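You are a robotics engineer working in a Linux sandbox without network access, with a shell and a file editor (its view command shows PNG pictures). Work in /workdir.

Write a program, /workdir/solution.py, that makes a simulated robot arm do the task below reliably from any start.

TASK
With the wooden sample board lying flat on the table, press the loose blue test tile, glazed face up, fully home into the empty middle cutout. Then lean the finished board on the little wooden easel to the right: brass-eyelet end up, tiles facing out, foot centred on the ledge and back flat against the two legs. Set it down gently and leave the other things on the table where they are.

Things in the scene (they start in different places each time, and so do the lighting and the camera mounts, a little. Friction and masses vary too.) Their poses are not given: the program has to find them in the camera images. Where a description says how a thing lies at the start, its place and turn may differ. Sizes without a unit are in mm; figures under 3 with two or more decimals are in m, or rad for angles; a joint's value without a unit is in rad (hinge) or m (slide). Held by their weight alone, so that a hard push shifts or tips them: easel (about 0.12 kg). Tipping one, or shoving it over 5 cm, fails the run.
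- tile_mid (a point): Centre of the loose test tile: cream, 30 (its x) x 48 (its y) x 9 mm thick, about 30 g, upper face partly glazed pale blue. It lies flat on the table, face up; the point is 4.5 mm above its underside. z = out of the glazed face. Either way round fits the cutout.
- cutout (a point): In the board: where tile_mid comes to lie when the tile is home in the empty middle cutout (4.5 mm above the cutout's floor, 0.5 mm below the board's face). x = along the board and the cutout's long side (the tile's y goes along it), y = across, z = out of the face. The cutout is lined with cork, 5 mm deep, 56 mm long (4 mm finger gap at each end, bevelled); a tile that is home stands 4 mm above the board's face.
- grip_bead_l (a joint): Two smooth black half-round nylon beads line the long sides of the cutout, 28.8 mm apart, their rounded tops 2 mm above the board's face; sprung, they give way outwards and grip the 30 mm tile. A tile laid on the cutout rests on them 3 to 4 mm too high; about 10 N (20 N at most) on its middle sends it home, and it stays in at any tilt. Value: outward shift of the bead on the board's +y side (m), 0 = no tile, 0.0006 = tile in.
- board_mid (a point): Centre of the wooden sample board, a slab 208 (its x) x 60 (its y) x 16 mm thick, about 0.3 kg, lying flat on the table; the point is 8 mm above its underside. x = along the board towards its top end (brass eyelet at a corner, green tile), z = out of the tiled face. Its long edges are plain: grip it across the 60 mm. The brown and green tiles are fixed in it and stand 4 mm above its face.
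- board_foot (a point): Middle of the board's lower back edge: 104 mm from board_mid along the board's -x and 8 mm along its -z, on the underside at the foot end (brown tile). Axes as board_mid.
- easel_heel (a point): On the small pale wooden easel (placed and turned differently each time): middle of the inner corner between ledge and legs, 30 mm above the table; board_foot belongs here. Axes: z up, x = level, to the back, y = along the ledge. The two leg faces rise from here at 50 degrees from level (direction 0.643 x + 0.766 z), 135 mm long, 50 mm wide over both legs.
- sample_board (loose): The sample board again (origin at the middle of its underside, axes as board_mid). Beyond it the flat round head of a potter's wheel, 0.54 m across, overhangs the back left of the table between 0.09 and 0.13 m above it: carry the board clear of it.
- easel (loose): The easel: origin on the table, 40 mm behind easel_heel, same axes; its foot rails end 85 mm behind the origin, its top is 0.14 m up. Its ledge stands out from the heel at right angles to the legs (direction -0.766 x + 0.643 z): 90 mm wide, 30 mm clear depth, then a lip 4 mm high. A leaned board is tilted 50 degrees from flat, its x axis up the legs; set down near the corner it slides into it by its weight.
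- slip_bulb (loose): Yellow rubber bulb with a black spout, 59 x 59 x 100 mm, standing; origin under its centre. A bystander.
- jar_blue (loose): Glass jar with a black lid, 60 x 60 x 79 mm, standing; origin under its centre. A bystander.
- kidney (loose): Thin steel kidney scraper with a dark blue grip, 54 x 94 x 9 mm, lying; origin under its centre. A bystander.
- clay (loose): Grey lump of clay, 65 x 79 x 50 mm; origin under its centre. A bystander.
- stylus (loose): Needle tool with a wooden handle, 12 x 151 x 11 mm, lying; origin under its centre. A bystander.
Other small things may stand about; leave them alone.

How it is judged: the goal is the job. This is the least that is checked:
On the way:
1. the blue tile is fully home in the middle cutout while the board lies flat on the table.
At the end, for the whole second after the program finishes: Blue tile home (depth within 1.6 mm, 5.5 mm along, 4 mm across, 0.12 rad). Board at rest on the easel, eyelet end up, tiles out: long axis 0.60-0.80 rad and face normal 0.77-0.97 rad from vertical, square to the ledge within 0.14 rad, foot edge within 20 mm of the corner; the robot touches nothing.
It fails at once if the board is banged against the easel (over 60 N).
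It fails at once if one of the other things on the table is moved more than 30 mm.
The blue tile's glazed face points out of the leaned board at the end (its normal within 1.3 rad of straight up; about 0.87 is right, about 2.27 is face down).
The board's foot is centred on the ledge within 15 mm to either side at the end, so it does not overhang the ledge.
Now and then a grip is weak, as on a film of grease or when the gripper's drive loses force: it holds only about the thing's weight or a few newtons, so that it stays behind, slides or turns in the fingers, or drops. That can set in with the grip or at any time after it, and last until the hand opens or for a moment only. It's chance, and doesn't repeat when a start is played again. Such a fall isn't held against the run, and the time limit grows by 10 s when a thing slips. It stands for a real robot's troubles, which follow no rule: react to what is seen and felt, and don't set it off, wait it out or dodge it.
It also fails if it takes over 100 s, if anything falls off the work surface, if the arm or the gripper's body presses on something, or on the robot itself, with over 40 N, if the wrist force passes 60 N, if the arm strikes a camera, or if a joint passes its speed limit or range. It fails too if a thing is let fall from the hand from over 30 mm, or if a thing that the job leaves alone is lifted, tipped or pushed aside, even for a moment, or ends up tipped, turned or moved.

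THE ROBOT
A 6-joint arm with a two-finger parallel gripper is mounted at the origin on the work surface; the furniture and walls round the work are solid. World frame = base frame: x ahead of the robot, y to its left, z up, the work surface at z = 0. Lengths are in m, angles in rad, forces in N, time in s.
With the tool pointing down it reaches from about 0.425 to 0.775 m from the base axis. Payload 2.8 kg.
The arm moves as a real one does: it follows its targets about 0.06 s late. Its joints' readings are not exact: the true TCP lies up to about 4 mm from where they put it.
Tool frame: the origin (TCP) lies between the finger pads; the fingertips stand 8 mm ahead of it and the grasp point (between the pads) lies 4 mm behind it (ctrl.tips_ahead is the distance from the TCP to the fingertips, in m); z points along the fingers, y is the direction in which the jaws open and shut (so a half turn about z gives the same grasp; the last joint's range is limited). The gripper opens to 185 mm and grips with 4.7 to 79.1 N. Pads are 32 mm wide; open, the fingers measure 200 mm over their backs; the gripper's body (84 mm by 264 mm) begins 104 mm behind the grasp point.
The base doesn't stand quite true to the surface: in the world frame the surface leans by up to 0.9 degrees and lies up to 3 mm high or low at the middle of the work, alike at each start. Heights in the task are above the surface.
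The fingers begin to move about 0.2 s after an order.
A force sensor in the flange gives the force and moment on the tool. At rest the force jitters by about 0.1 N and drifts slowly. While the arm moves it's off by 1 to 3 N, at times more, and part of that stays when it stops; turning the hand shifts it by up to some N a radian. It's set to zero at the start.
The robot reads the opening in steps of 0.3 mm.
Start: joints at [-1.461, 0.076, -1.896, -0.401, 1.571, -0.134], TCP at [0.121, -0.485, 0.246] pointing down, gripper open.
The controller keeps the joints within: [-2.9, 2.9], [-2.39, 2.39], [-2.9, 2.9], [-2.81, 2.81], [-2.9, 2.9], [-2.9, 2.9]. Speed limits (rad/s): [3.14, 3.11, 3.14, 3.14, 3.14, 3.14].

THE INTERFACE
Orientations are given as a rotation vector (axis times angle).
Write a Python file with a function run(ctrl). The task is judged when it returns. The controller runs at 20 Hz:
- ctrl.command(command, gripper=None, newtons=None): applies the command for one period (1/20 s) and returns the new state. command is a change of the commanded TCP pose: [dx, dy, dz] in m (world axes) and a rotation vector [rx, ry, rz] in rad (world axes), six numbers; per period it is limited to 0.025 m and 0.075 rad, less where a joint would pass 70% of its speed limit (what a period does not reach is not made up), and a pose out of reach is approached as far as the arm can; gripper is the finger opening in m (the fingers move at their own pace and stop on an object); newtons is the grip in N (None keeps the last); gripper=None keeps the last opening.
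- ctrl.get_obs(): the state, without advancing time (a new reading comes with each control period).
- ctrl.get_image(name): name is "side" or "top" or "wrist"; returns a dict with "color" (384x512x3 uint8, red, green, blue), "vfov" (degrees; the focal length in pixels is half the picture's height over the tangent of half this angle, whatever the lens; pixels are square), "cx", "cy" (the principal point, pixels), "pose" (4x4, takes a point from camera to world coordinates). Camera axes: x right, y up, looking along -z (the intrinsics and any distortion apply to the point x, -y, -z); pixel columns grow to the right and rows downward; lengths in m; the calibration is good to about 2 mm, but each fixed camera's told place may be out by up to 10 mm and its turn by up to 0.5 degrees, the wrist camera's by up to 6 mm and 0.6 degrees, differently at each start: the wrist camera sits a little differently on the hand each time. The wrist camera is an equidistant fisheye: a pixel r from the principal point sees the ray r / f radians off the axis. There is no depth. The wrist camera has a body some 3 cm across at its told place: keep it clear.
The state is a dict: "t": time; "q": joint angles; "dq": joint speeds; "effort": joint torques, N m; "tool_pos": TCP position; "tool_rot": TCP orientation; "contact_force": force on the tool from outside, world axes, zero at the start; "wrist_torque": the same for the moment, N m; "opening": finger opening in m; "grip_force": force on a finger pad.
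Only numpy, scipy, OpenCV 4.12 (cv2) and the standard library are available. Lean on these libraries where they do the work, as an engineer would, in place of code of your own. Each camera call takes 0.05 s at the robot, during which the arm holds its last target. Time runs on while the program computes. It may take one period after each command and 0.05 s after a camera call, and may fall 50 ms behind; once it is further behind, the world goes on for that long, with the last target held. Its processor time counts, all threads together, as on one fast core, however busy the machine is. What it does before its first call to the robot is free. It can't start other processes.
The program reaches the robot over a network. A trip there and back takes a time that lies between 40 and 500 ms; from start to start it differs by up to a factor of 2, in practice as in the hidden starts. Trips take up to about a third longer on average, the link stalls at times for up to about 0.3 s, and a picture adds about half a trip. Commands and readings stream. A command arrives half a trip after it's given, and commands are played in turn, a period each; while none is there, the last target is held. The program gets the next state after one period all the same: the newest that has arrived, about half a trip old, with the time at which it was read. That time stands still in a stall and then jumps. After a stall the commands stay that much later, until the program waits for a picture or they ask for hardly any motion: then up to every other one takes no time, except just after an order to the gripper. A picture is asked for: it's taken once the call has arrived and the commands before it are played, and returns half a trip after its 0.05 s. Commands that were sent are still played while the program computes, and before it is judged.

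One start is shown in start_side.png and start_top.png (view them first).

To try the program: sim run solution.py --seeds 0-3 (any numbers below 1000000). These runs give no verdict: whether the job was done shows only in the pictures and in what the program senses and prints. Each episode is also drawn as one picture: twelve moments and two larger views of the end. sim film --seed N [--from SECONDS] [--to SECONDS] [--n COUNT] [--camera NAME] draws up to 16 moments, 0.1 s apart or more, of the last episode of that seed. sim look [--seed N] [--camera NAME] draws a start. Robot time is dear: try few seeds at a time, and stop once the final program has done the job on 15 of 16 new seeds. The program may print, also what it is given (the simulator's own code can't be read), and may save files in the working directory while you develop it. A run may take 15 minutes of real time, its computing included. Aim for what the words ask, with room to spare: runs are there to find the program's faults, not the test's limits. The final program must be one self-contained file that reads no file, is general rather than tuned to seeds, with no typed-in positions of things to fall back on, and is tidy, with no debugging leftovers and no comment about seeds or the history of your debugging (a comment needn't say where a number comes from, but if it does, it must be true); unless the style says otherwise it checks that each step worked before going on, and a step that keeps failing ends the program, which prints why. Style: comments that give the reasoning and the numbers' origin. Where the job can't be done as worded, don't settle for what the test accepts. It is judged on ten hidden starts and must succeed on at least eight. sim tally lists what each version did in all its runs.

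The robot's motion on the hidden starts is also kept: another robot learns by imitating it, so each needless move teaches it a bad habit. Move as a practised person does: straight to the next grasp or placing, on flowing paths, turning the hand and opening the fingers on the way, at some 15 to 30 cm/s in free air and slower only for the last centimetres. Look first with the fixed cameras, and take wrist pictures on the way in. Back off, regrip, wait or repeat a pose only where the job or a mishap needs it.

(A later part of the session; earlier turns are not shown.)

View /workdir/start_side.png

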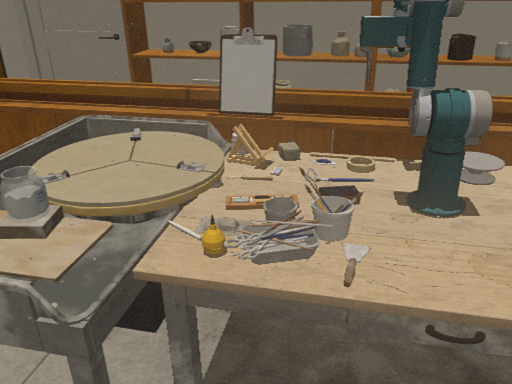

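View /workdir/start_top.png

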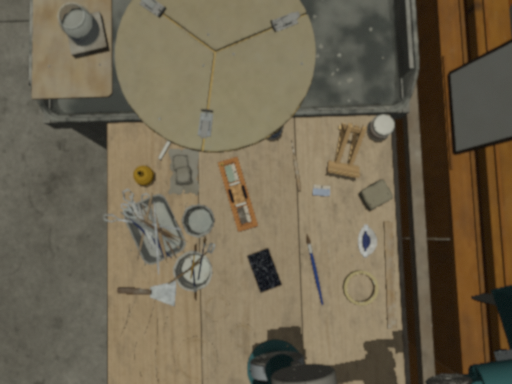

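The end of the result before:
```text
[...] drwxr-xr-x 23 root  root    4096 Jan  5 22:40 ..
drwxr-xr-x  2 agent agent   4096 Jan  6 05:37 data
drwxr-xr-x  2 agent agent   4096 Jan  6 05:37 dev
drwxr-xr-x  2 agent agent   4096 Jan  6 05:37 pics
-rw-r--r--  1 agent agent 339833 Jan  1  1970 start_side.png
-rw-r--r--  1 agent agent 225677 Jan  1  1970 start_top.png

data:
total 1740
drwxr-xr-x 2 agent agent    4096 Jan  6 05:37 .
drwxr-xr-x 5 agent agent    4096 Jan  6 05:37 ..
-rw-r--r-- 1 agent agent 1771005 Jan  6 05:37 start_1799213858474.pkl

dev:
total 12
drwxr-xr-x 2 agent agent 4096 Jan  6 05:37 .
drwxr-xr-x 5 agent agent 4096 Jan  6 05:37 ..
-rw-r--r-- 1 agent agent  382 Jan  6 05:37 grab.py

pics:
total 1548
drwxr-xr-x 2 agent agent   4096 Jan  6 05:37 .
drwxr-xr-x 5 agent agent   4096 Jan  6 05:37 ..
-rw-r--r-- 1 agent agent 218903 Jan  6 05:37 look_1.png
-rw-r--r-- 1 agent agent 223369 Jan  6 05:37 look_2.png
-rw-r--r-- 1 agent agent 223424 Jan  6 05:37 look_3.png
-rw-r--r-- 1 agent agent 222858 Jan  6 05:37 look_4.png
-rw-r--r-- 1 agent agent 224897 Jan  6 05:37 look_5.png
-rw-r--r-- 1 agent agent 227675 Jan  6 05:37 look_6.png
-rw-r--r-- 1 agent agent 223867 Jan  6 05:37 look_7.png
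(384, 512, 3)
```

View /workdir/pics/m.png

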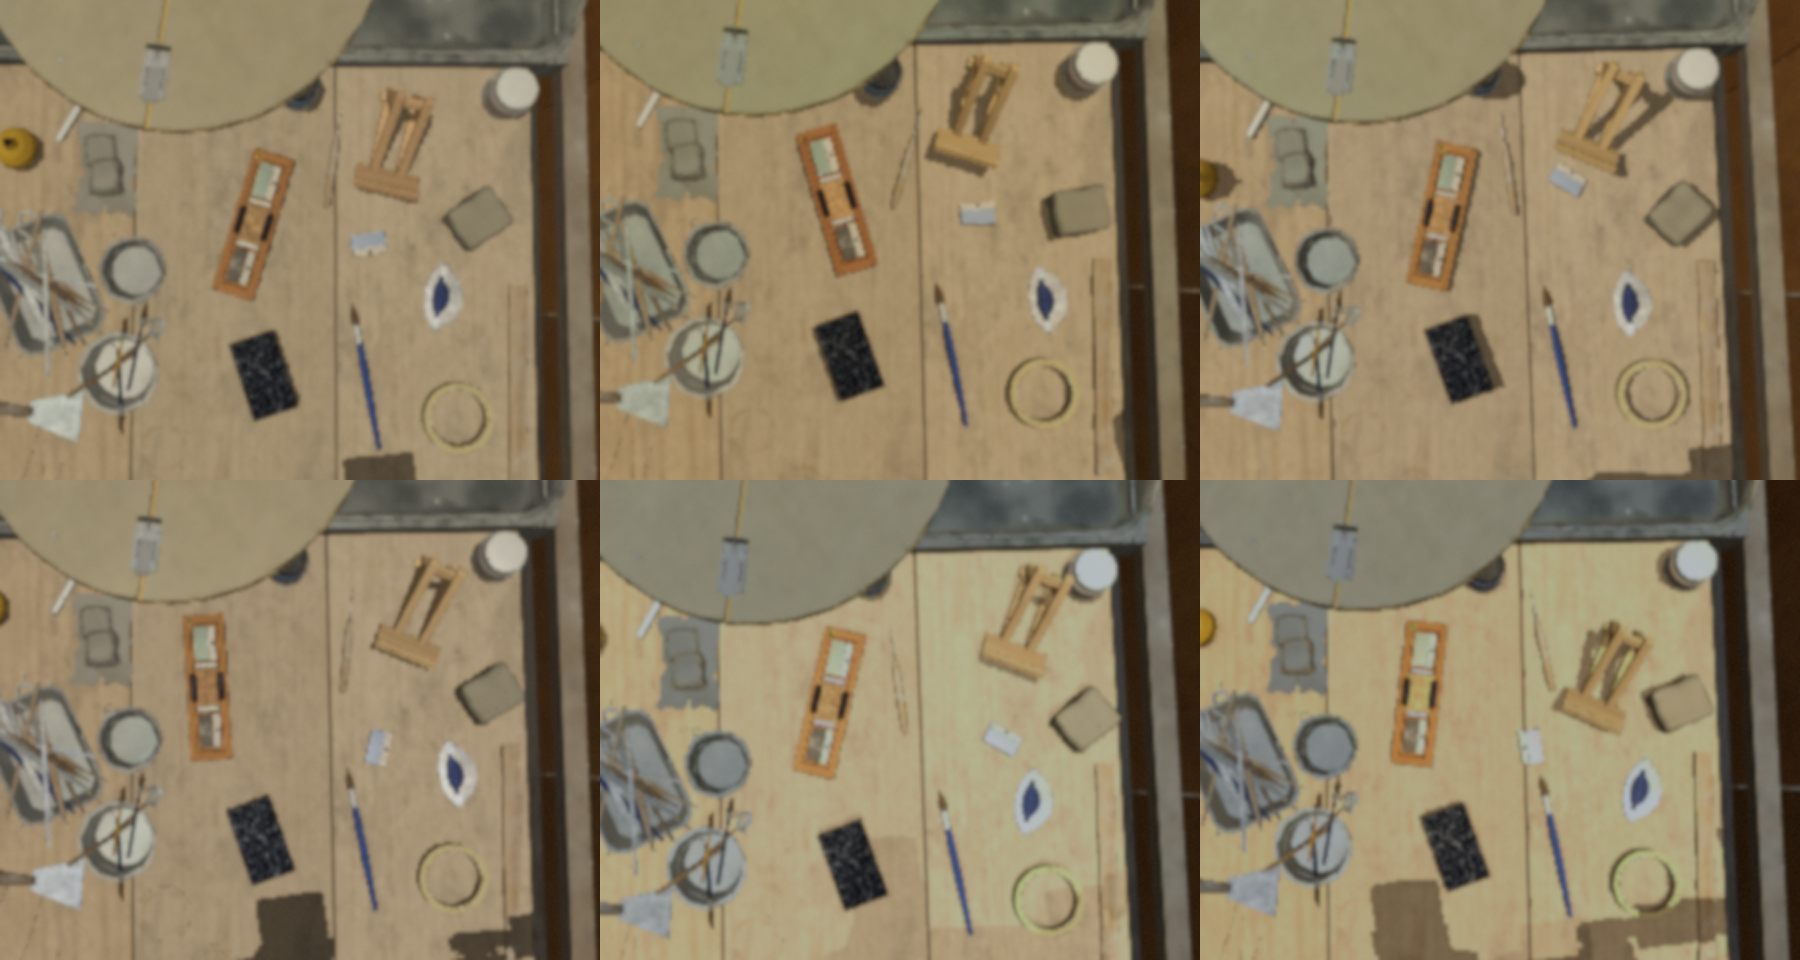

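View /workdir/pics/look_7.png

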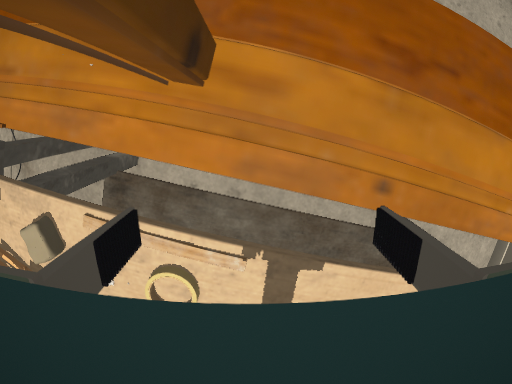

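```bash
cd /workdir; cat > dev/geo.py <<'E'
import numpy as np, cv2, pickle, glob
from scipy.spatial.transform import Rotation as Rot
def project(im,P,fish):
    T=im['pose']; q=(np.asarray(P)-T[:3,3])@T[:3,:3]*[1,-1,-1]
    f=192/np.tan(np.radians(im['vfov'])/2)
    if fish:
        r=np.hypot(q[...,0],q[...,1])+1e-12; s=f*np.arctan2(r,q[...,2])/r
    else: s=f/q[...,2]
    return np.stack([im['cx']+s*q[...,0],im['cy']+s*q[...,1]],-1)
def ortho(im,fish,x0,x1,y0,y1,z,res):
    X,Y=np.meshgrid(np.arange(x1,x0,-res),np.arange(y1,y0,-res),indexing='ij')
    uv=project(im,np.stack([X,Y,X*0+z],-1),fish).astype(np.float32)
    return cv2.remap(im['color'],uv[...,0],uv[...,1],cv2.INTER_CUBIC)
E
python3 -c "
import sys; sys.path.insert(0,'dev')
from geo import *
np.set_printoptions(precision=4,suppress=True)
d=pickle.load(open(glob.glob('data/start*')[0],'rb'))
o=d['obs'];R=Rot.from_rotvec(o['tool_rot']).as_matrix();print(R)
T=d['wrist']['pose'];print(R.T@(T[:3,3]-o['tool_pos']),'\n',R.T@T[:3,:3])
im=ortho(d['top'],0,0.1,0.8,-0.5,0.4,0,0.001)[...,::-1].copy()
for x in np.arange(.2,.8,.1):
  cv2.line(im,(0,int((.8-x)*1000)),(900,int((.8-x)*1000)),(0,255,0));cv2.putText(im,'%.1f'%x,(0,int((.8-x)*1000)),0,.5,(0,0,255))
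for y in np.arange(-.4,.4,.1):
  cv2.line(im,(int((.4-y)*1000),0),(int((.4-y)*1000),700),(0,255,0));cv2.putText(im,'%.1f'%y,(int((.4-y)*1000),15),0,.5,(0,0,255))
s=cv2.resize(d['side']['color'][100:275,170:400,::-1],None,fx=4,fy=4,interpolation=cv2.INTER_CUBIC)
cv2.imwrite('pics/m.png',np.hstack([im[:700],s]))
"
```

View /workdir/pics/m.png

```text
[[ 0.2414 -0.9704 -0.0002]
 [-0.9704 -0.2414  0.0019]
 [-0.0019 -0.0003 -1.    ]]
[ 0.0747 -0.     -0.2017] 
 [[-0.0003  0.9734  0.2291]
 [ 1.      0.0002  0.0007]
 [ 0.0006  0.2291 -0.9734]]
```

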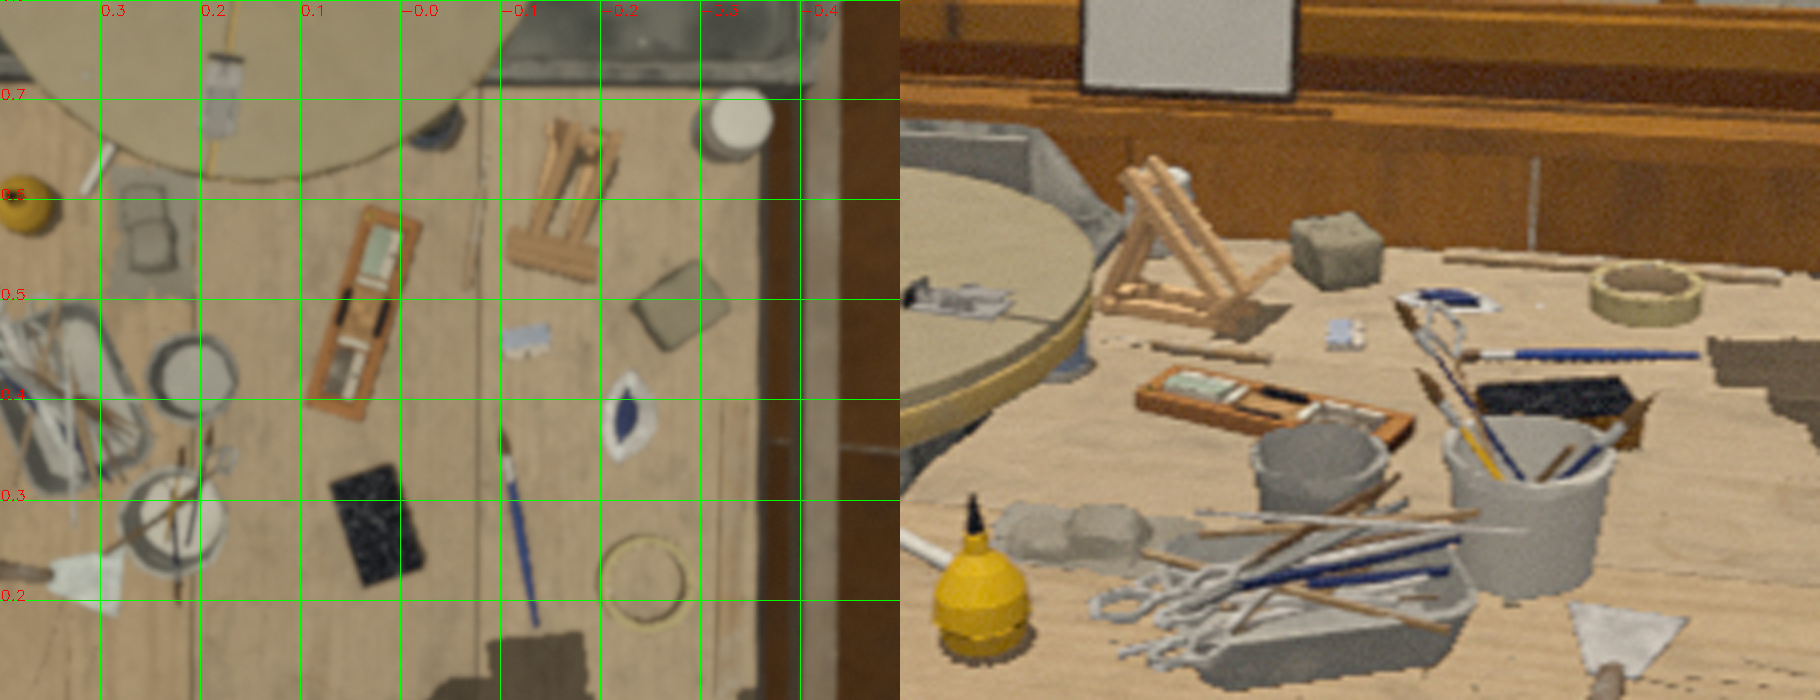

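```bash
cd /workdir; cat > dev/survey.py <<'E'
import numpy as np, pickle, time
from scipy.spatial.transform import Rotation as Rot
def down(yaw,tilt=0): return Rot.from_euler('z',yaw)*Rot.from_euler('y',-tilt)*Rot.from_euler('x',np.pi)
def run(ctrl):
    o=ctrl.get_obs(); S={'p':o['tool_pos'].copy(),'R':Rot.from_rotvec(o['tool_rot'])}; log=[]; pics=[]
    def step(p,R,g=None,n=None):
        o=ctrl.command(np.r_[p-S['p'],(R*S['R'].inv()).as_rotvec()],g,n); S['p']=p;S['R']=R
        log.append(dict(o,cp=p,cr=R.as_rotvec(),g=g)); return o
    def move(p,R,T,g=None):
        p0,R0=S['p'],S['R']; w=(R*R0.inv()).as_rotvec(); n=int(T*20)
        for i in range(1,n+1):
            s=i/n; s=s*s*(3-2*s); step(p0+s*(np.array(p)-p0),Rot.from_rotvec(s*w)*R0,g)
    def pic(*ns):
        for n in ns or ('wrist',):
            im=ctrl.get_image(n); pics.append(dict(im,name=n,obs=ctrl.get_obs(),cp=S['p'],cr=S['R'].as_rotvec()))
    pic('top','side','wrist')
    move([.42,-.25,.2],down(-.4),2,.12); pic()
    move([.52,-.15,.17],down(-.2),1); pic()
    move([.52,-.08,.17],down(-1.3),1.5); pic()
    move([.52,-.26,.17],down(.5),2); pic()
    move([.456,-.125,.08],down(0),1.5,.05); pic('wrist','side')
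    move([.456,-.125,.03],down(0),1); pic()
    move([.48,.04,.10],down(-.3),1.5,.03); pic()
    move([.48,.04,.045],down(-.3),1,.08); pic('wrist','side')
    move([.43,-.04,.045],down(-.3),1,0.0)
    move([.43,-.04,.018],down(-.3),1); pic()
    move(S['p'],S['R'],.5); f0=ctrl.get_obs()['contact_force'][2]
    for i in range(70):
        o=step(S['p']-[0,0,.0003],S['R'])
        if o['contact_force'][2]-f0>5: break
    move(S['p'],S['R'],.6)
    move([.45,-.08,.17],down(-.2),1.2,.06)
    move([.52,-.15,.15],down(-.2,.873),2); pic('wrist','side','top')
    pickle.dump((log,pics),open('/workdir/data/survey.pkl','wb'))
E
sim run dev/survey.py --seeds 0; python3 -c "
import pickle,cv2,numpy as np
log,pics=pickle.load(open('data/survey.pkl','rb'))
print([(i,p['name']) for i,p in enumerate(pics)])
ims=[p['color'][...,::-1] for p in pics[3:]]
ims=ims[:10]+ims[11:13]
cv2.imwrite('pics/m.png',np.vstack([np.hstack(ims[i:i+4]) for i in (0,4,8)]))"
```

View /workdir/pics/m.png

```text
seed 0: stopped at 22.37 s: the force at the wrist passed 60 N (22.37 s)
  peaks (forces smoothed over 0.04 s; joint_speed as a share of its limit): {'wrist_N': 60.25, 'joint_speed': 0.5}
seed 0 drawn, picture: /workdir/pics/film_2_0.png
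1 run
Traceback (most recent call last):
  File "<string>", line 3, in <module>
    log,pics=pickle.load(open('data/survey.pkl','rb'))
                         ~~~~^^^^^^^^^^^^^^^^^^^^^^^^
FileNotFoundError: [Errno 2] No such file or directory: 'data/survey.pkl'
```

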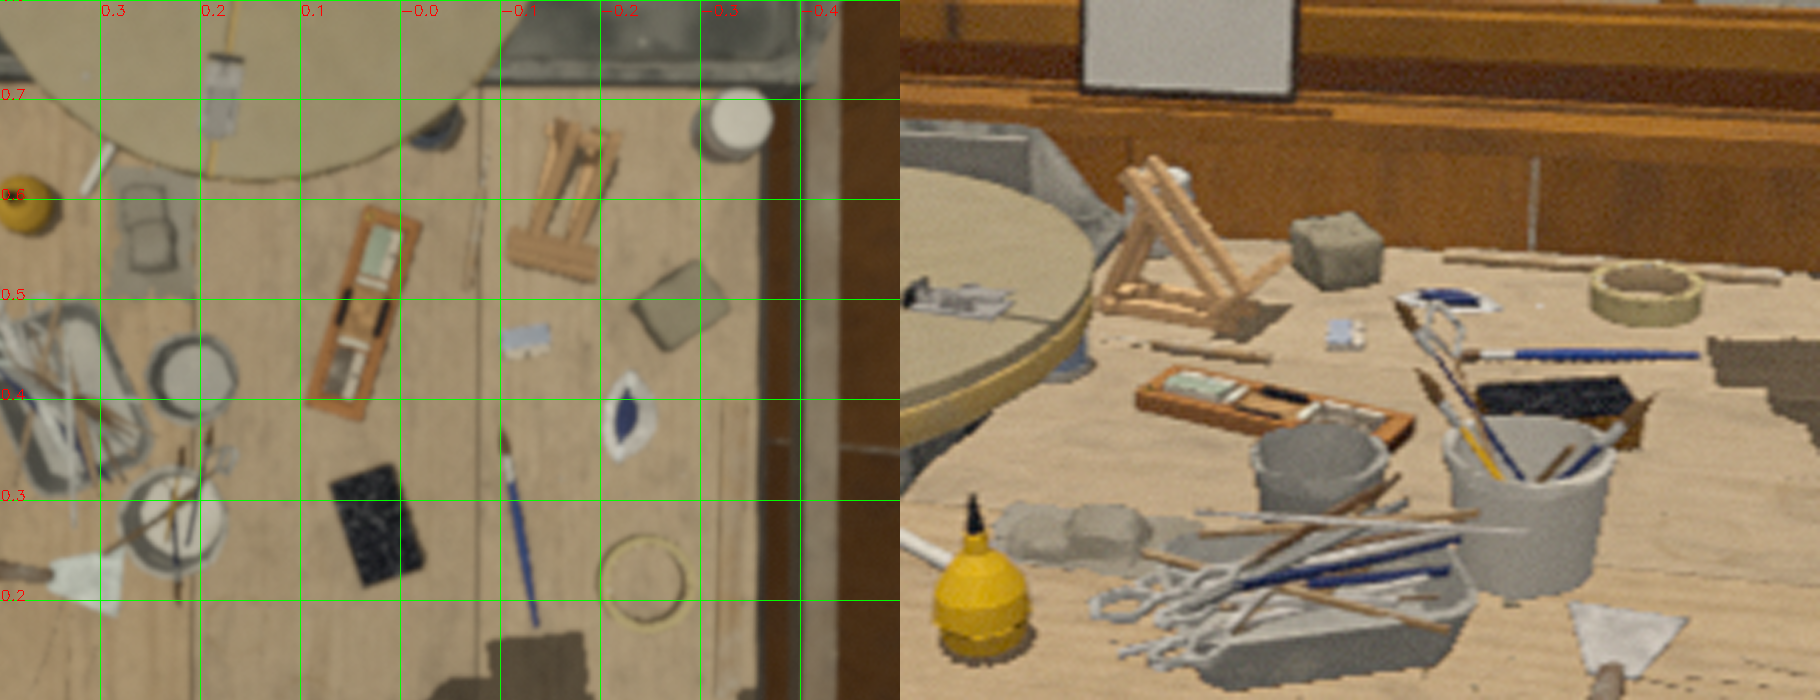

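View /workdir/pics/film_2_0.png

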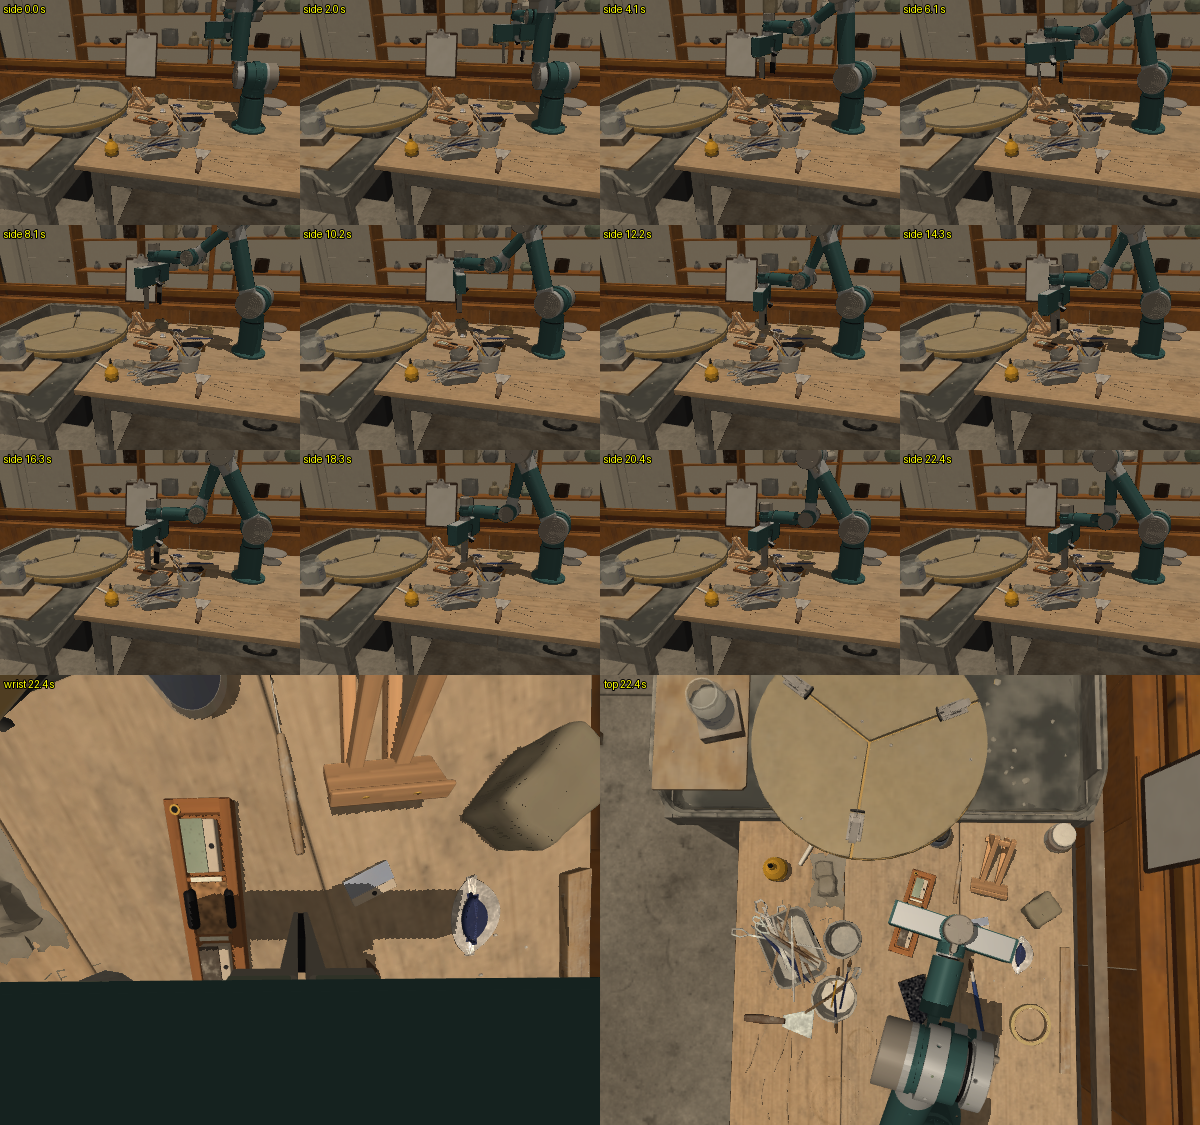

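```bash
cd /workdir; python3 - <<'E'
s=open('dev/survey.py').read()
i=s.index("    move([.43,-.04,.045]")
s=s[:i]+'''    save=lambda: pickle.dump((log,pics),open('/workdir/data/survey.pkl','wb'))
    move([.43,-.04,.045],down(-.3),1,0.0)
    move([.43,-.04,.013],down(-.3),1); pic(); save()
    move(S['p'],S['R'],.5); f0=ctrl.get_obs()['contact_force'][2]
    for i in range(140):
        o=step(S['p']-[0,0,.0001],S['R'])
        if o['contact_force'][2]-f0>3: break
    move(S['p'],S['R'],.6); save()
    move([.45,-.08,.17],down(-.2),1.2,.06); save()
    move([.55,-.15,.15],down(-.2,.873),2); pic('wrist','side','top'); save()
'''
s=s.replace("move([.456,-.125,.08],down(0),1.5,.05)","move([.456,-.125,.08],down(-1.43),2.2,.05)").replace("move([.456,-.125,.03],down(0),1)","move([.456,-.125,.035],down(-1.43),.7)")
open('dev/survey.py','w').write(s)
E
sim run dev/survey.py --seeds 0; python3 -c "
import pickle,cv2,numpy as np
np.set_printoptions(precision=4,suppress=True,linewidth=200)
log,pics=pickle.load(open('data/survey.pkl','rb'))
print([(i,p['name']) for i,p in enumerate(pics)])
ims=[p['color'][...,::-1] for p in pics[3:] if p['name']=='wrist']+[pics[-2]['color'][...,::-1],pics[8]['color'][...,::-1]]
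cv2.imwrite('pics/m.png',np.vstack([np.hstack(ims[i:i+4]) for i in (0,4,8)]))
for l in log[:-100:10]+log[-100:-58]+log[-58::6]: print('%.2f'%l['t'],l['cp'],l['tool_pos']-l['cp'],l['contact_force'].round(1),l['g'],round(l['opening'],4),round(l['grip_force'],1),l['q'].round(2))
"
```

View /workdir/pics/m.png

```text
seed 0: stopped at 27.89 s: the arm or the gripper's body pressed on something with over 40 N (27.89 s)
  peaks (forces smoothed over 0.04 s; joint_speed as a share of its limit): {'wrist_N': 21.16, 'joint_speed': 0.61}
seed 0 drawn, picture: /workdir/pics/film_3_0.png
1 run
[(0, 'top'), (1, 'side'), (2, 'wrist'), (3, 'wrist'), (4, 'wrist'), (5, 'wrist'), (6, 'wrist'), (7, 'wrist'), (8, 'side'), (9, 'wrist'), (10, 'wrist'), (11, 'wrist'), (12, 'side'), (13, 'wrist')]
Traceback (most recent call last):
  File "<string>", line 7, in <module>
    cv2.imwrite('pics/m.png',np.vstack([np.hstack(ims[i:i+4]) for i in (0,4,8)]))
                             ~~~~~~~~~^^^^^^^^^^^^^^^^^^^^^^^^^^^^^^^^^^^^^^^^^^
ValueError: all the input array dimensions except for the concatenation axis must match exactly, but along dimension 1, the array at index 0 has size 2048 and the array at index 2 has size 1536
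```

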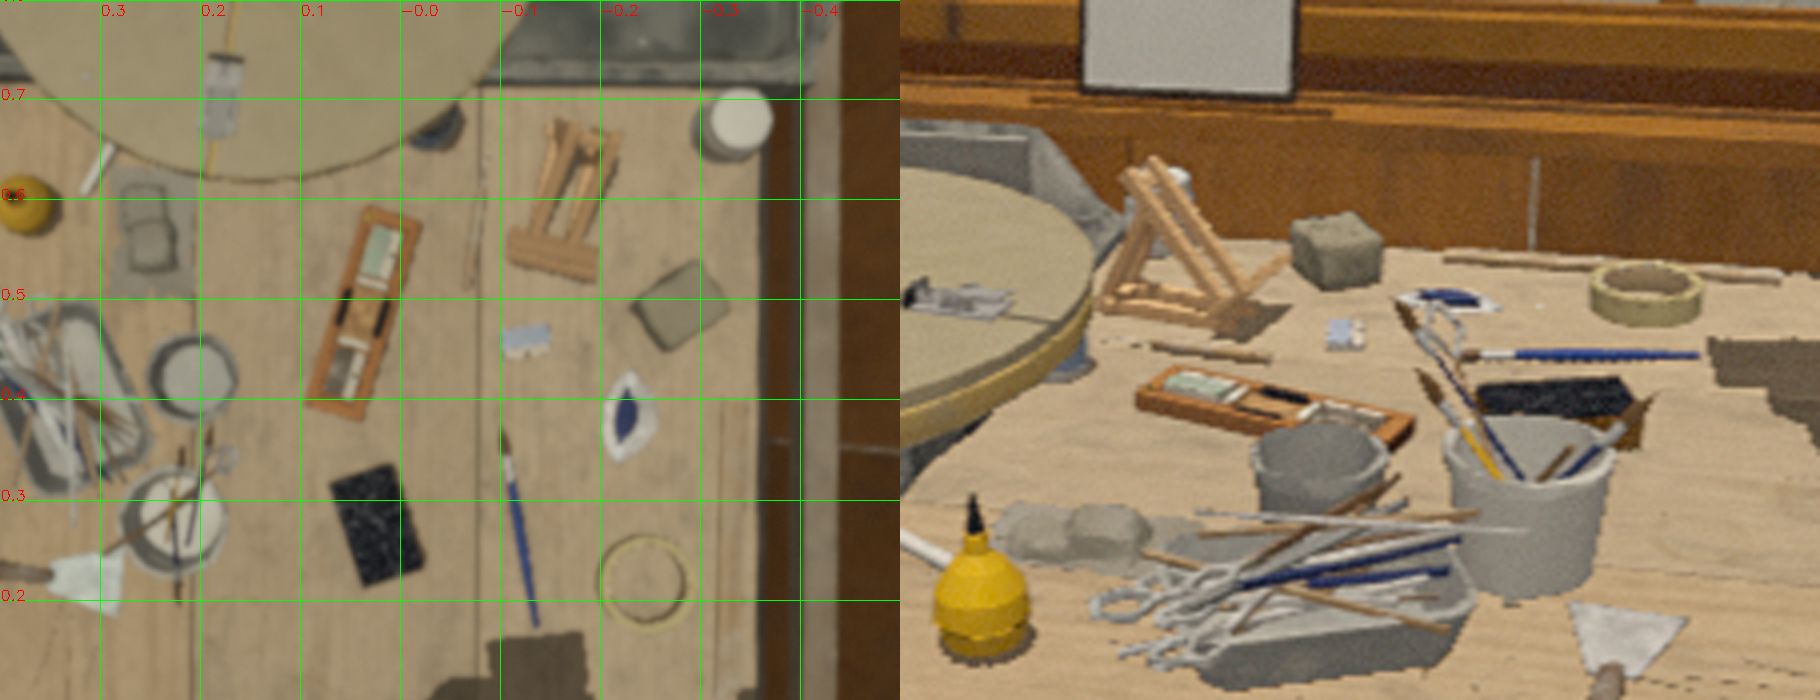

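```bash
cd /workdir; python3 -c "
import pickle,cv2,numpy as np
np.set_printoptions(precision=4,suppress=True,linewidth=200)
log,pics=pickle.load(open('data/survey.pkl','rb'))
ims=[p['color'][...,::-1] for p in pics[3:] if p['name']=='wrist']
cv2.imwrite('pics/m2.png',np.vstack([np.hstack(ims[i:i+3]) for i in (0,3,6)]))
for l in log[:-60:10]+log[-60:-20]+log[-20::6]: print('%.2f'%l['t'],l['cp'],l['tool_pos']-l['cp'],l['contact_force'].round(1),l['g'],round(l['opening'],4),round(l['grip_force'],1),l['q'].round(2))
"; sim film --seed 0 --from 26.5 --to 27.9 --n 4 --camera side
```

View /workdir/pics/m2.png

View /workdir/pics/film_3_0.png

```text
1.12 [ 0.1212 -0.4843  0.2456] [-0.0005 -0.0004  0.0001] [-0.1 -0.1 -0. ] 0.12 0.1845 0.0 [-1.46  0.08 -1.9  -0.4   1.57 -0.13]
1.62 [ 0.1761 -0.4412  0.2372] [-0.0433 -0.0343  0.0077] [-1.1  0.4  1.1] 0.12 0.1701 0.0 [-1.43  0.06 -1.92 -0.41  1.57 -0.15]
2.12 [ 0.2815 -0.3586  0.2211] [-0.0656 -0.0516  0.0111] [-4.5  0.2  0. ] 0.12 0.12 0.0 [-1.23 -0.01 -2.04 -0.46  1.57 -0.2 ]
2.62 [ 0.3814 -0.2803  0.2059] [-0.0555 -0.0436  0.0122] [-5.4 -1.7 -0.1] 0.12 0.12 0.0 [-0.93  0.   -2.1  -0.53  1.57 -0.24]
3.53 [ 0.4207 -0.2493  0.1998] [-0.0008 -0.0006  0.001 ] [-8.4 -1.8 -0.3] None 0.12 0.0 [-0.67  0.11 -2.05 -0.59  1.57 -0.27]
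4.03 [ 0.4775 -0.1925  0.1828] [-0.042  -0.0431  0.0135] [-9.1 -1.7  0.2] None 0.12 0.0 [-0.63  0.13 -2.04 -0.6   1.57 -0.26]
4.93 [ 0.52   -0.1498  0.17  ] [ 0.0004 -0.0002  0.0003] [-9.1 -3.4 -0.4] None 0.12 0.0 [-0.4   0.29 -1.94 -0.66  1.57 -0.21]
5.43 [ 0.52   -0.1287  0.17  ] [ 0.0017 -0.0189  0.0018] [-8.5 -3.8 -0.4] None 0.12 0.0 [-0.4   0.29 -1.94 -0.66  1.57 -0.11]
5.94 [ 0.52   -0.0951  0.17  ] [ 0.0022 -0.0218  0.0022] [-3.7 -0.8  0.3] None 0.12 0.0 [-0.35  0.27 -1.96 -0.67  1.57  0.42]
6.85 [ 0.52   -0.0803  0.17  ] [ 0.0009 -0.0006  0.0012] [-0.1  0.  -0. ] None 0.12 0.0 [-0.28  0.26 -1.99 -0.68  1.57  1.02]
7.35 [ 0.52   -0.1134  0.17  ] [-0.0005  0.0278  0.0009] [-0.1  0.9  0.7] None 0.12 0.0 [-0.29  0.26 -1.99 -0.68  1.57  0.92]
7.85 [ 0.52   -0.1767  0.17  ] [-0.0002  0.0424  0.0021] [-4.3  0.4  0.4] None 0.12 0.0 [-0.38  0.28 -1.96 -0.67  1.57  0.35]
8.34 [ 0.52   -0.2368  0.17  ] [-0.      0.0369  0.0021] [-10.1  -4.9   1.5] None 0.12 0.0 [-0.49  0.33 -1.89 -0.65  1.57 -0.41]
9.26 [ 0.5199 -0.2598  0.1699] [0.0003 0.0005 0.0015] [-10.7  -8.8   0.2] 0.05 0.12 0.0 [-0.58  0.38 -1.79 -0.61  1.57 -1.08]
9.77 [ 0.51   -0.2389  0.1559] [ 0.0086 -0.0203  0.0125] [-10.8  -8.7   0.9] 0.05 0.1041 0.0 [-0.58  0.39 -1.8  -0.62  1.57 -1.02]
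10.26 [ 0.4902 -0.1971  0.1281] [ 0.0137 -0.0332  0.0191] [-11.3  -5.1  -0.8] 0.05 0.05 0.0 [-0.55  0.37 -1.93 -0.72  1.57 -0.57]
10.77 [ 0.4695 -0.1534  0.0989] [ 0.0133 -0.0311  0.0182] [-7.2 -2.1  0.8] 0.05 0.05 0.0 [-0.5   0.35 -2.11 -0.89  1.57  0.13]
11.26 [ 0.4569 -0.1268  0.0812] [ 0.0082 -0.0181  0.0122] [-2.1 -1.   0.5] 0.05 0.05 0.0 [-0.44  0.36 -2.25 -1.04  1.57  0.75]
12.61 [ 0.456  -0.125   0.0575] [ 0.0005 -0.0006  0.0229] [0.9 0.2 0.9] None 0.05 0.0 [-0.41  0.38 -2.31 -1.12  1.57  1.02]
13.51 [ 0.4567 -0.1204  0.0368] [-0.0014 -0.0047 -0.0024] [ 0.3 -0.4  0.2] 0.03 0.05 0.0 [-0.41  0.54 -2.35 -1.32  1.57  1.02]
14.02 [ 0.4656 -0.0589  0.061 ] [-0.0049 -0.0443 -0.0154] [-1.9 -0.6 -0.1] 0.03 0.0307 0.0 [-0.36  0.5  -2.35 -1.29  1.57  0.91]
14.52 [0.4767 0.0172 0.091 ] [-0.0086 -0.0431 -0.0174] [-4.7  0.4  0.6] 0.03 0.0301 0.0 [-0.2   0.4  -2.33 -1.16  1.57  0.55]
15.43 [0.48   0.04   0.0967] [-0.0003 -0.0003  0.0041] [-8.4 -3.2 -0.1] 0.08 0.0301 0.0 [-0.06  0.33 -2.26 -1.02  1.57  0.24]
15.93 [0.48   0.04   0.0605] [ 0.0016 -0.0002  0.0261] [-7.6 -1.9 -1.1] 0.08 0.0626 0.0 [-0.06  0.38 -2.27 -1.08  1.57  0.24]
17.23 [0.477  0.0351 0.045 ] [0.0026 0.0044 0.0001] [-8.2 -2.9  0.4] 0.0 0.0801 0.0 [-0.06  0.51 -2.32 -1.26  1.57  0.24]
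17.73 [ 0.4441 -0.0175  0.045 ] [0.0215 0.0341 0.0007] [-8.8 -1.5 -0.4] 0.0 0.0473 0.0 [-0.11  0.49 -2.37 -1.3   1.57  0.19]
18.23 [ 0.43   -0.04    0.0431] [0.0026 0.0038 0.0026] [-9.1 -4.  -0.6] None 0.0003 0.0 [-0.24  0.46 -2.48 -1.38  1.57  0.06]
18.73 [ 0.43  -0.04   0.022] [ 0.0006 -0.0011  0.0156] [-8.5 -2.3  0.5] None 0.0003 0.0 [-0.25  0.5  -2.5  -1.43  1.57  0.05]
19.65 [ 0.43  -0.04   0.013] [-0.0001 -0.0005  0.0004] [-8.2 -2.5  0.2] None 0.0003 0.0 [-0.25  0.61 -2.51 -1.55  1.57  0.05]
20.14 [ 0.43   -0.04    0.0127] [-0.0001 -0.0004  0.0007] [-8.4 -2.7  0.4] None 0.0003 0.0 [-0.25  0.61 -2.51 -1.55  1.57  0.05]
20.64 [ 0.43   -0.04    0.0117] [ 0.0007 -0.0006  0.0024] [-7.7 -2.9 -0.2] None 0.0003 0.0 [-0.25  0.61 -2.51 -1.55  1.57  0.05]
21.13 [ 0.43   -0.04    0.0107] [-0.0001 -0.0004  0.0014] [-8.2 -2.5 -0. ] None 0.0003 0.0 [-0.25  0.61 -2.51 -1.56  1.57  0.05]
21.64 [ 0.43   -0.04    0.0097] [ 0.0001 -0.0005  0.0014] [-8.3 -2.1 -0. ] None 0.0003 0.0 [-0.25  0.62 -2.51 -1.56  1.57  0.05]
22.14 [ 0.43   -0.04    0.0087] [ 0.0002 -0.0005  0.0014] [-8.  -2.1  0.4] None 0.0003 0.0 [-0.25  0.62 -2.51 -1.57  1.57  0.05]
22.64 [ 0.43   -0.04    0.0077] [-0.0001 -0.0004  0.0013] [-8.3 -2.4  0.2] None 0.0003 0.0 [-0.25  0.63 -2.51 -1.57  1.57  0.05]
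22.84 [ 0.43   -0.04    0.0073] [-0.     -0.0004  0.0013] [-7.9 -2.2  0.2] None 0.0003 0.0 [-0.25  0.63 -2.51 -1.58  1.57  0.05]
22.89 [ 0.43   -0.04    0.0072] [ 0.     -0.0004  0.0014] [-7.9 -1.9  0.4] None 0.0003 0.0 [-0.25  0.63 -2.51 -1.58  1.57  0.05]
22.94 [ 0.43   -0.04    0.0071] [ 0.     -0.0005  0.0014] [-8.1 -2.   0.4] None 0.0003 0.0 [-0.25  0.63 -2.51 -1.58  1.57  0.05]
22.99 [ 0.43  -0.04   0.007] [ 0.     -0.0005  0.0014] [-8.2 -2.2  0.3] None 0.0003 0.0 [-0.25  0.63 -2.51 -1.58  1.57  0.05]
23.05 [ 0.43   -0.04    0.0069] [ 0.0001 -0.0005  0.0014] [-8.4 -2.5  0.7] None 0.0003 0.0 [-0.25  0.63 -2.51 -1.58  1.57  0.05]
23.09 [ 0.43   -0.04    0.0068] [ 0.0001 -0.0005  0.0014] [-8.  -2.6  0.4] None 0.0003 0.0 [-0.25  0.63 -2.51 -1.58  1.57  0.05]
23.13 [ 0.43   -0.04    0.0067] [ 0.0001 -0.0005  0.0014] [-7.9 -2.6  0.5] None 0.0003 0.0 [-0.25  0.63 -2.51 -1.58  1.57  0.05]
23.19 [ 0.43   -0.04    0.0066] [ 0.0001 -0.0005  0.0014] [-8.4 -2.6  0.4] None 0.0003 0.0 [-0.25  0.63 -2.51 -1.58  1.57  0.05]
23.24 [ 0.43   -0.04    0.0065] [ 0.0001 -0.0005  0.0014] [-8.4 -2.7  0.5] None 0.0003 0.0 [-0.25  0.63 -2.51 -1.58  1.57  0.05]
23.29 [ 0.43   -0.04    0.0064] [ 0.0001 -0.0005  0.0014] [-8.2 -2.2  0.4] None 0.0003 0.0 [-0.25  0.64 -2.51 -1.58  1.57  0.05]
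23.34 [ 0.43   -0.04    0.0063] [ 0.0001 -0.0005  0.0014] [-8.1 -2.4  0.2] None 0.0003 0.0 [-0.25  0.64 -2.51 -1.58  1.57  0.05]
23.40 [ 0.43   -0.04    0.0062] [ 0.0002 -0.0005  0.0014] [-8.2 -2.4  0.4] None 0.0003 0.0 [-0.25  0.64 -2.51 -1.58  1.57  0.05]
23.45 [ 0.43   -0.04    0.0061] [ 0.0002 -0.0005  0.0014] [-8.5 -2.4  0.3] None 0.0003 0.0 [-0.25  0.64 -2.51 -1.58  1.57  0.05]
23.49 [ 0.43  -0.04   0.006] [ 0.0002 -0.0005  0.0014] [-8.  -2.   0.4] None 0.0003 0.0 [-0.25  0.64 -2.51 -1.58  1.57  0.05]
23.53 [ 0.43   -0.04    0.0059] [ 0.0002 -0.0005  0.0014] [-8.4 -2.1  0.3] None 0.0003 0.0 [-0.25  0.64 -2.51 -1.58  1.57  0.05]
23.60 [ 0.43   -0.04    0.0058] [ 0.0002 -0.0005  0.0014] [-8.1 -2.3  0.4] None 0.0003 0.0 [-0.25  0.64 -2.51 -1.58  1.57  0.05]
23.64 [ 0.43   -0.04    0.0057] [ 0.0002 -0.0005  0.0014] [-8.4 -2.7  0.3] None 0.0003 0.0 [-0.25  0.64 -2.51 -1.58  1.57  0.05]
23.69 [ 0.43   -0.04    0.0056] [ 0.0002 -0.0005  0.0014] [-8.7 -2.9  0.4] None 0.0003 0.0 [-0.25  0.64 -2.51 -1.58  1.57  0.05]
23.75 [ 0.43   -0.04    0.0055] [ 0.0002 -0.0005  0.0014] [-8.7 -2.6  0.4] None 0.0003 0.0 [-0.25  0.64 -2.51 -1.58  1.57  0.05]
23.79 [ 0.43   -0.04    0.0054] [ 0.0001 -0.0003  0.0014] [-8.3 -2.5  0.5] None 0.0003 0.0 [-0.25  0.64 -2.51 -1.59  1.57  0.05]
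23.84 [ 0.43   -0.04    0.0053] [-0.0001 -0.0003  0.0013] [-8.1 -2.6  0.4] None 0.0003 0.0 [-0.25  0.64 -2.51 -1.59  1.57  0.05]
23.89 [ 0.43   -0.04    0.0052] [-0.0001 -0.0003  0.0013] [-8.2 -2.7 -0. ] None 0.0003 0.0 [-0.25  0.64 -2.51 -1.59  1.57  0.05]
23.94 [ 0.43   -0.04    0.0051] [-0.0001 -0.0003  0.0013] [-7.8 -2.5  0.5] None 0.0003 0.0 [-0.25  0.64 -2.51 -1.59  1.57  0.05]
23.99 [ 0.43  -0.04   0.005] [-0.0001 -0.0003  0.0013] [-12.   -1.9   5.5] None 0.0003 2.7 [-0.25  0.64 -2.51 -1.59  1.57  0.05]
24.04 [ 0.43  -0.04   0.005] [-0.0001 -0.0003  0.0013] [-13.5  -1.5   8.4] None 0.0003 4.3 [-0.25  0.64 -2.51 -1.59  1.57  0.05]
24.09 [ 0.43  -0.04   0.005] [-0.0001 -0.0003  0.0013] [-13.6  -1.5   9.2] None 0.0003 4.6 [-0.25  0.64 -2.51 -1.59  1.57  0.05]
24.15 [ 0.43  -0.04   0.005] [-0.0001 -0.0003  0.0013] [-15.7  -1.1  13.3] None 0.0003 6.5 [-0.25  0.64 -2.52 -1.59  1.57  0.05]
24.20 [ 0.43  -0.04   0.005] [-0.0001 -0.0003  0.0013] [-16.9  -0.9  15.4] None 0.0003 7.6 [-0.25  0.64 -2.52 -1.59  1.57  0.05]
24.24 [ 0.43  -0.04   0.005] [-0.0001 -0.0003  0.0013] [-18.   -0.8  17.5] None 0.0003 8.7 [-0.25  0.64 -2.52 -1.59  1.57  0.05]
24.30 [ 0.43  -0.04   0.005] [-0.0001 -0.0003  0.0013] [-18.6  -0.7  18.8] None 0.0003 9.4 [-0.25  0.64 -2.52 -1.59  1.57  0.05]
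24.34 [ 0.43  -0.04   0.005] [-0.0001 -0.0003  0.0013] [-18.4  -1.   18. ] None 0.0003 9.0 [-0.25  0.64 -2.52 -1.59  1.57  0.05]
24.39 [ 0.43  -0.04   0.005] [-0.0001 -0.0003  0.0013] [-18.3  -0.6  18. ] None 0.0003 9.0 [-0.25  0.64 -2.52 -1.59  1.57  0.05]
24.44 [ 0.43  -0.04   0.005] [-0.0001 -0.0003  0.0013] [-18.4  -0.6  18.1] None 0.0003 9.0 [-0.25  0.64 -2.52 -1.59  1.57  0.05]
24.49 [ 0.43  -0.04   0.005] [-0.0001 -0.0003  0.0013] [-18.1  -0.6  18.1] None 0.0003 9.0 [-0.25  0.64 -2.52 -1.59  1.57  0.05]
24.54 [ 0.43  -0.04   0.005] [-0.0001 -0.0003  0.0013] [-18.3  -0.6  18. ] None 0.0003 9.0 [-0.25  0.64 -2.52 -1.59  1.57  0.05]
24.59 [ 0.43  -0.04   0.005] [-0.0001 -0.0003  0.0013] [-18.2  -0.6  18.5] None 0.0003 9.0 [-0.25  0.64 -2.52 -1.59  1.57  0.05]
24.64 [ 0.4301 -0.0402  0.0058] [-0.0002 -0.0001  0.0005] [-18.3  -0.7  17.9] 0.06 0.0003 9.0 [-0.25  0.64 -2.52 -1.59  1.57  0.05]
24.69 [ 0.4304 -0.0408  0.0082] [-0.0005  0.0005 -0.002 ] [-18.3  -0.7  18.1] 0.06 0.0003 9.0 [-0.25  0.64 -2.52 -1.59  1.57  0.05]
24.74 [ 0.4309 -0.0417  0.0121] [-0.0009  0.0014 -0.0058] [-18.5  -0.9  18.2] 0.06 0.0003 9.0 [-0.25  0.64 -2.52 -1.59  1.57  0.05]
24.78 [ 0.4315 -0.043   0.0172] [-0.0016  0.0027 -0.0109] [-18.6  -0.6  18. ] 0.06 0.0003 9.0 [-0.25  0.64 -2.52 -1.59  1.57  0.05]
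24.84 [ 0.4322 -0.0445  0.0235] [-0.0023  0.0042 -0.0172] [-18.1  -0.4  18.4] 0.06 0.0003 9.0 [-0.25  0.64 -2.52 -1.59  1.57  0.05]
25.14 [ 0.4388 -0.0575  0.0772] [-0.0118  0.0161 -0.058 ] [-9.  -3.3 -0.8] 0.06 0.0135 0.0 [-0.25  0.57 -2.51 -1.49  1.57  0.03]
25.44 [ 0.4459 -0.0718  0.1361] [-0.0107  0.0172 -0.0621] [-9.  -2.5 -1.7] 0.06 0.0589 0.0 [-0.28  0.35 -2.43 -1.19  1.57 -0.02]
25.74 [ 0.4499 -0.0798  0.1692] [-0.006   0.0105 -0.0357] [-9.5 -2.6  1. ] 0.06 0.0599 0.0 [-0.3   0.16 -2.3  -0.89  1.57 -0.09]
picture: /workdir/pics/part_0_0.png
```

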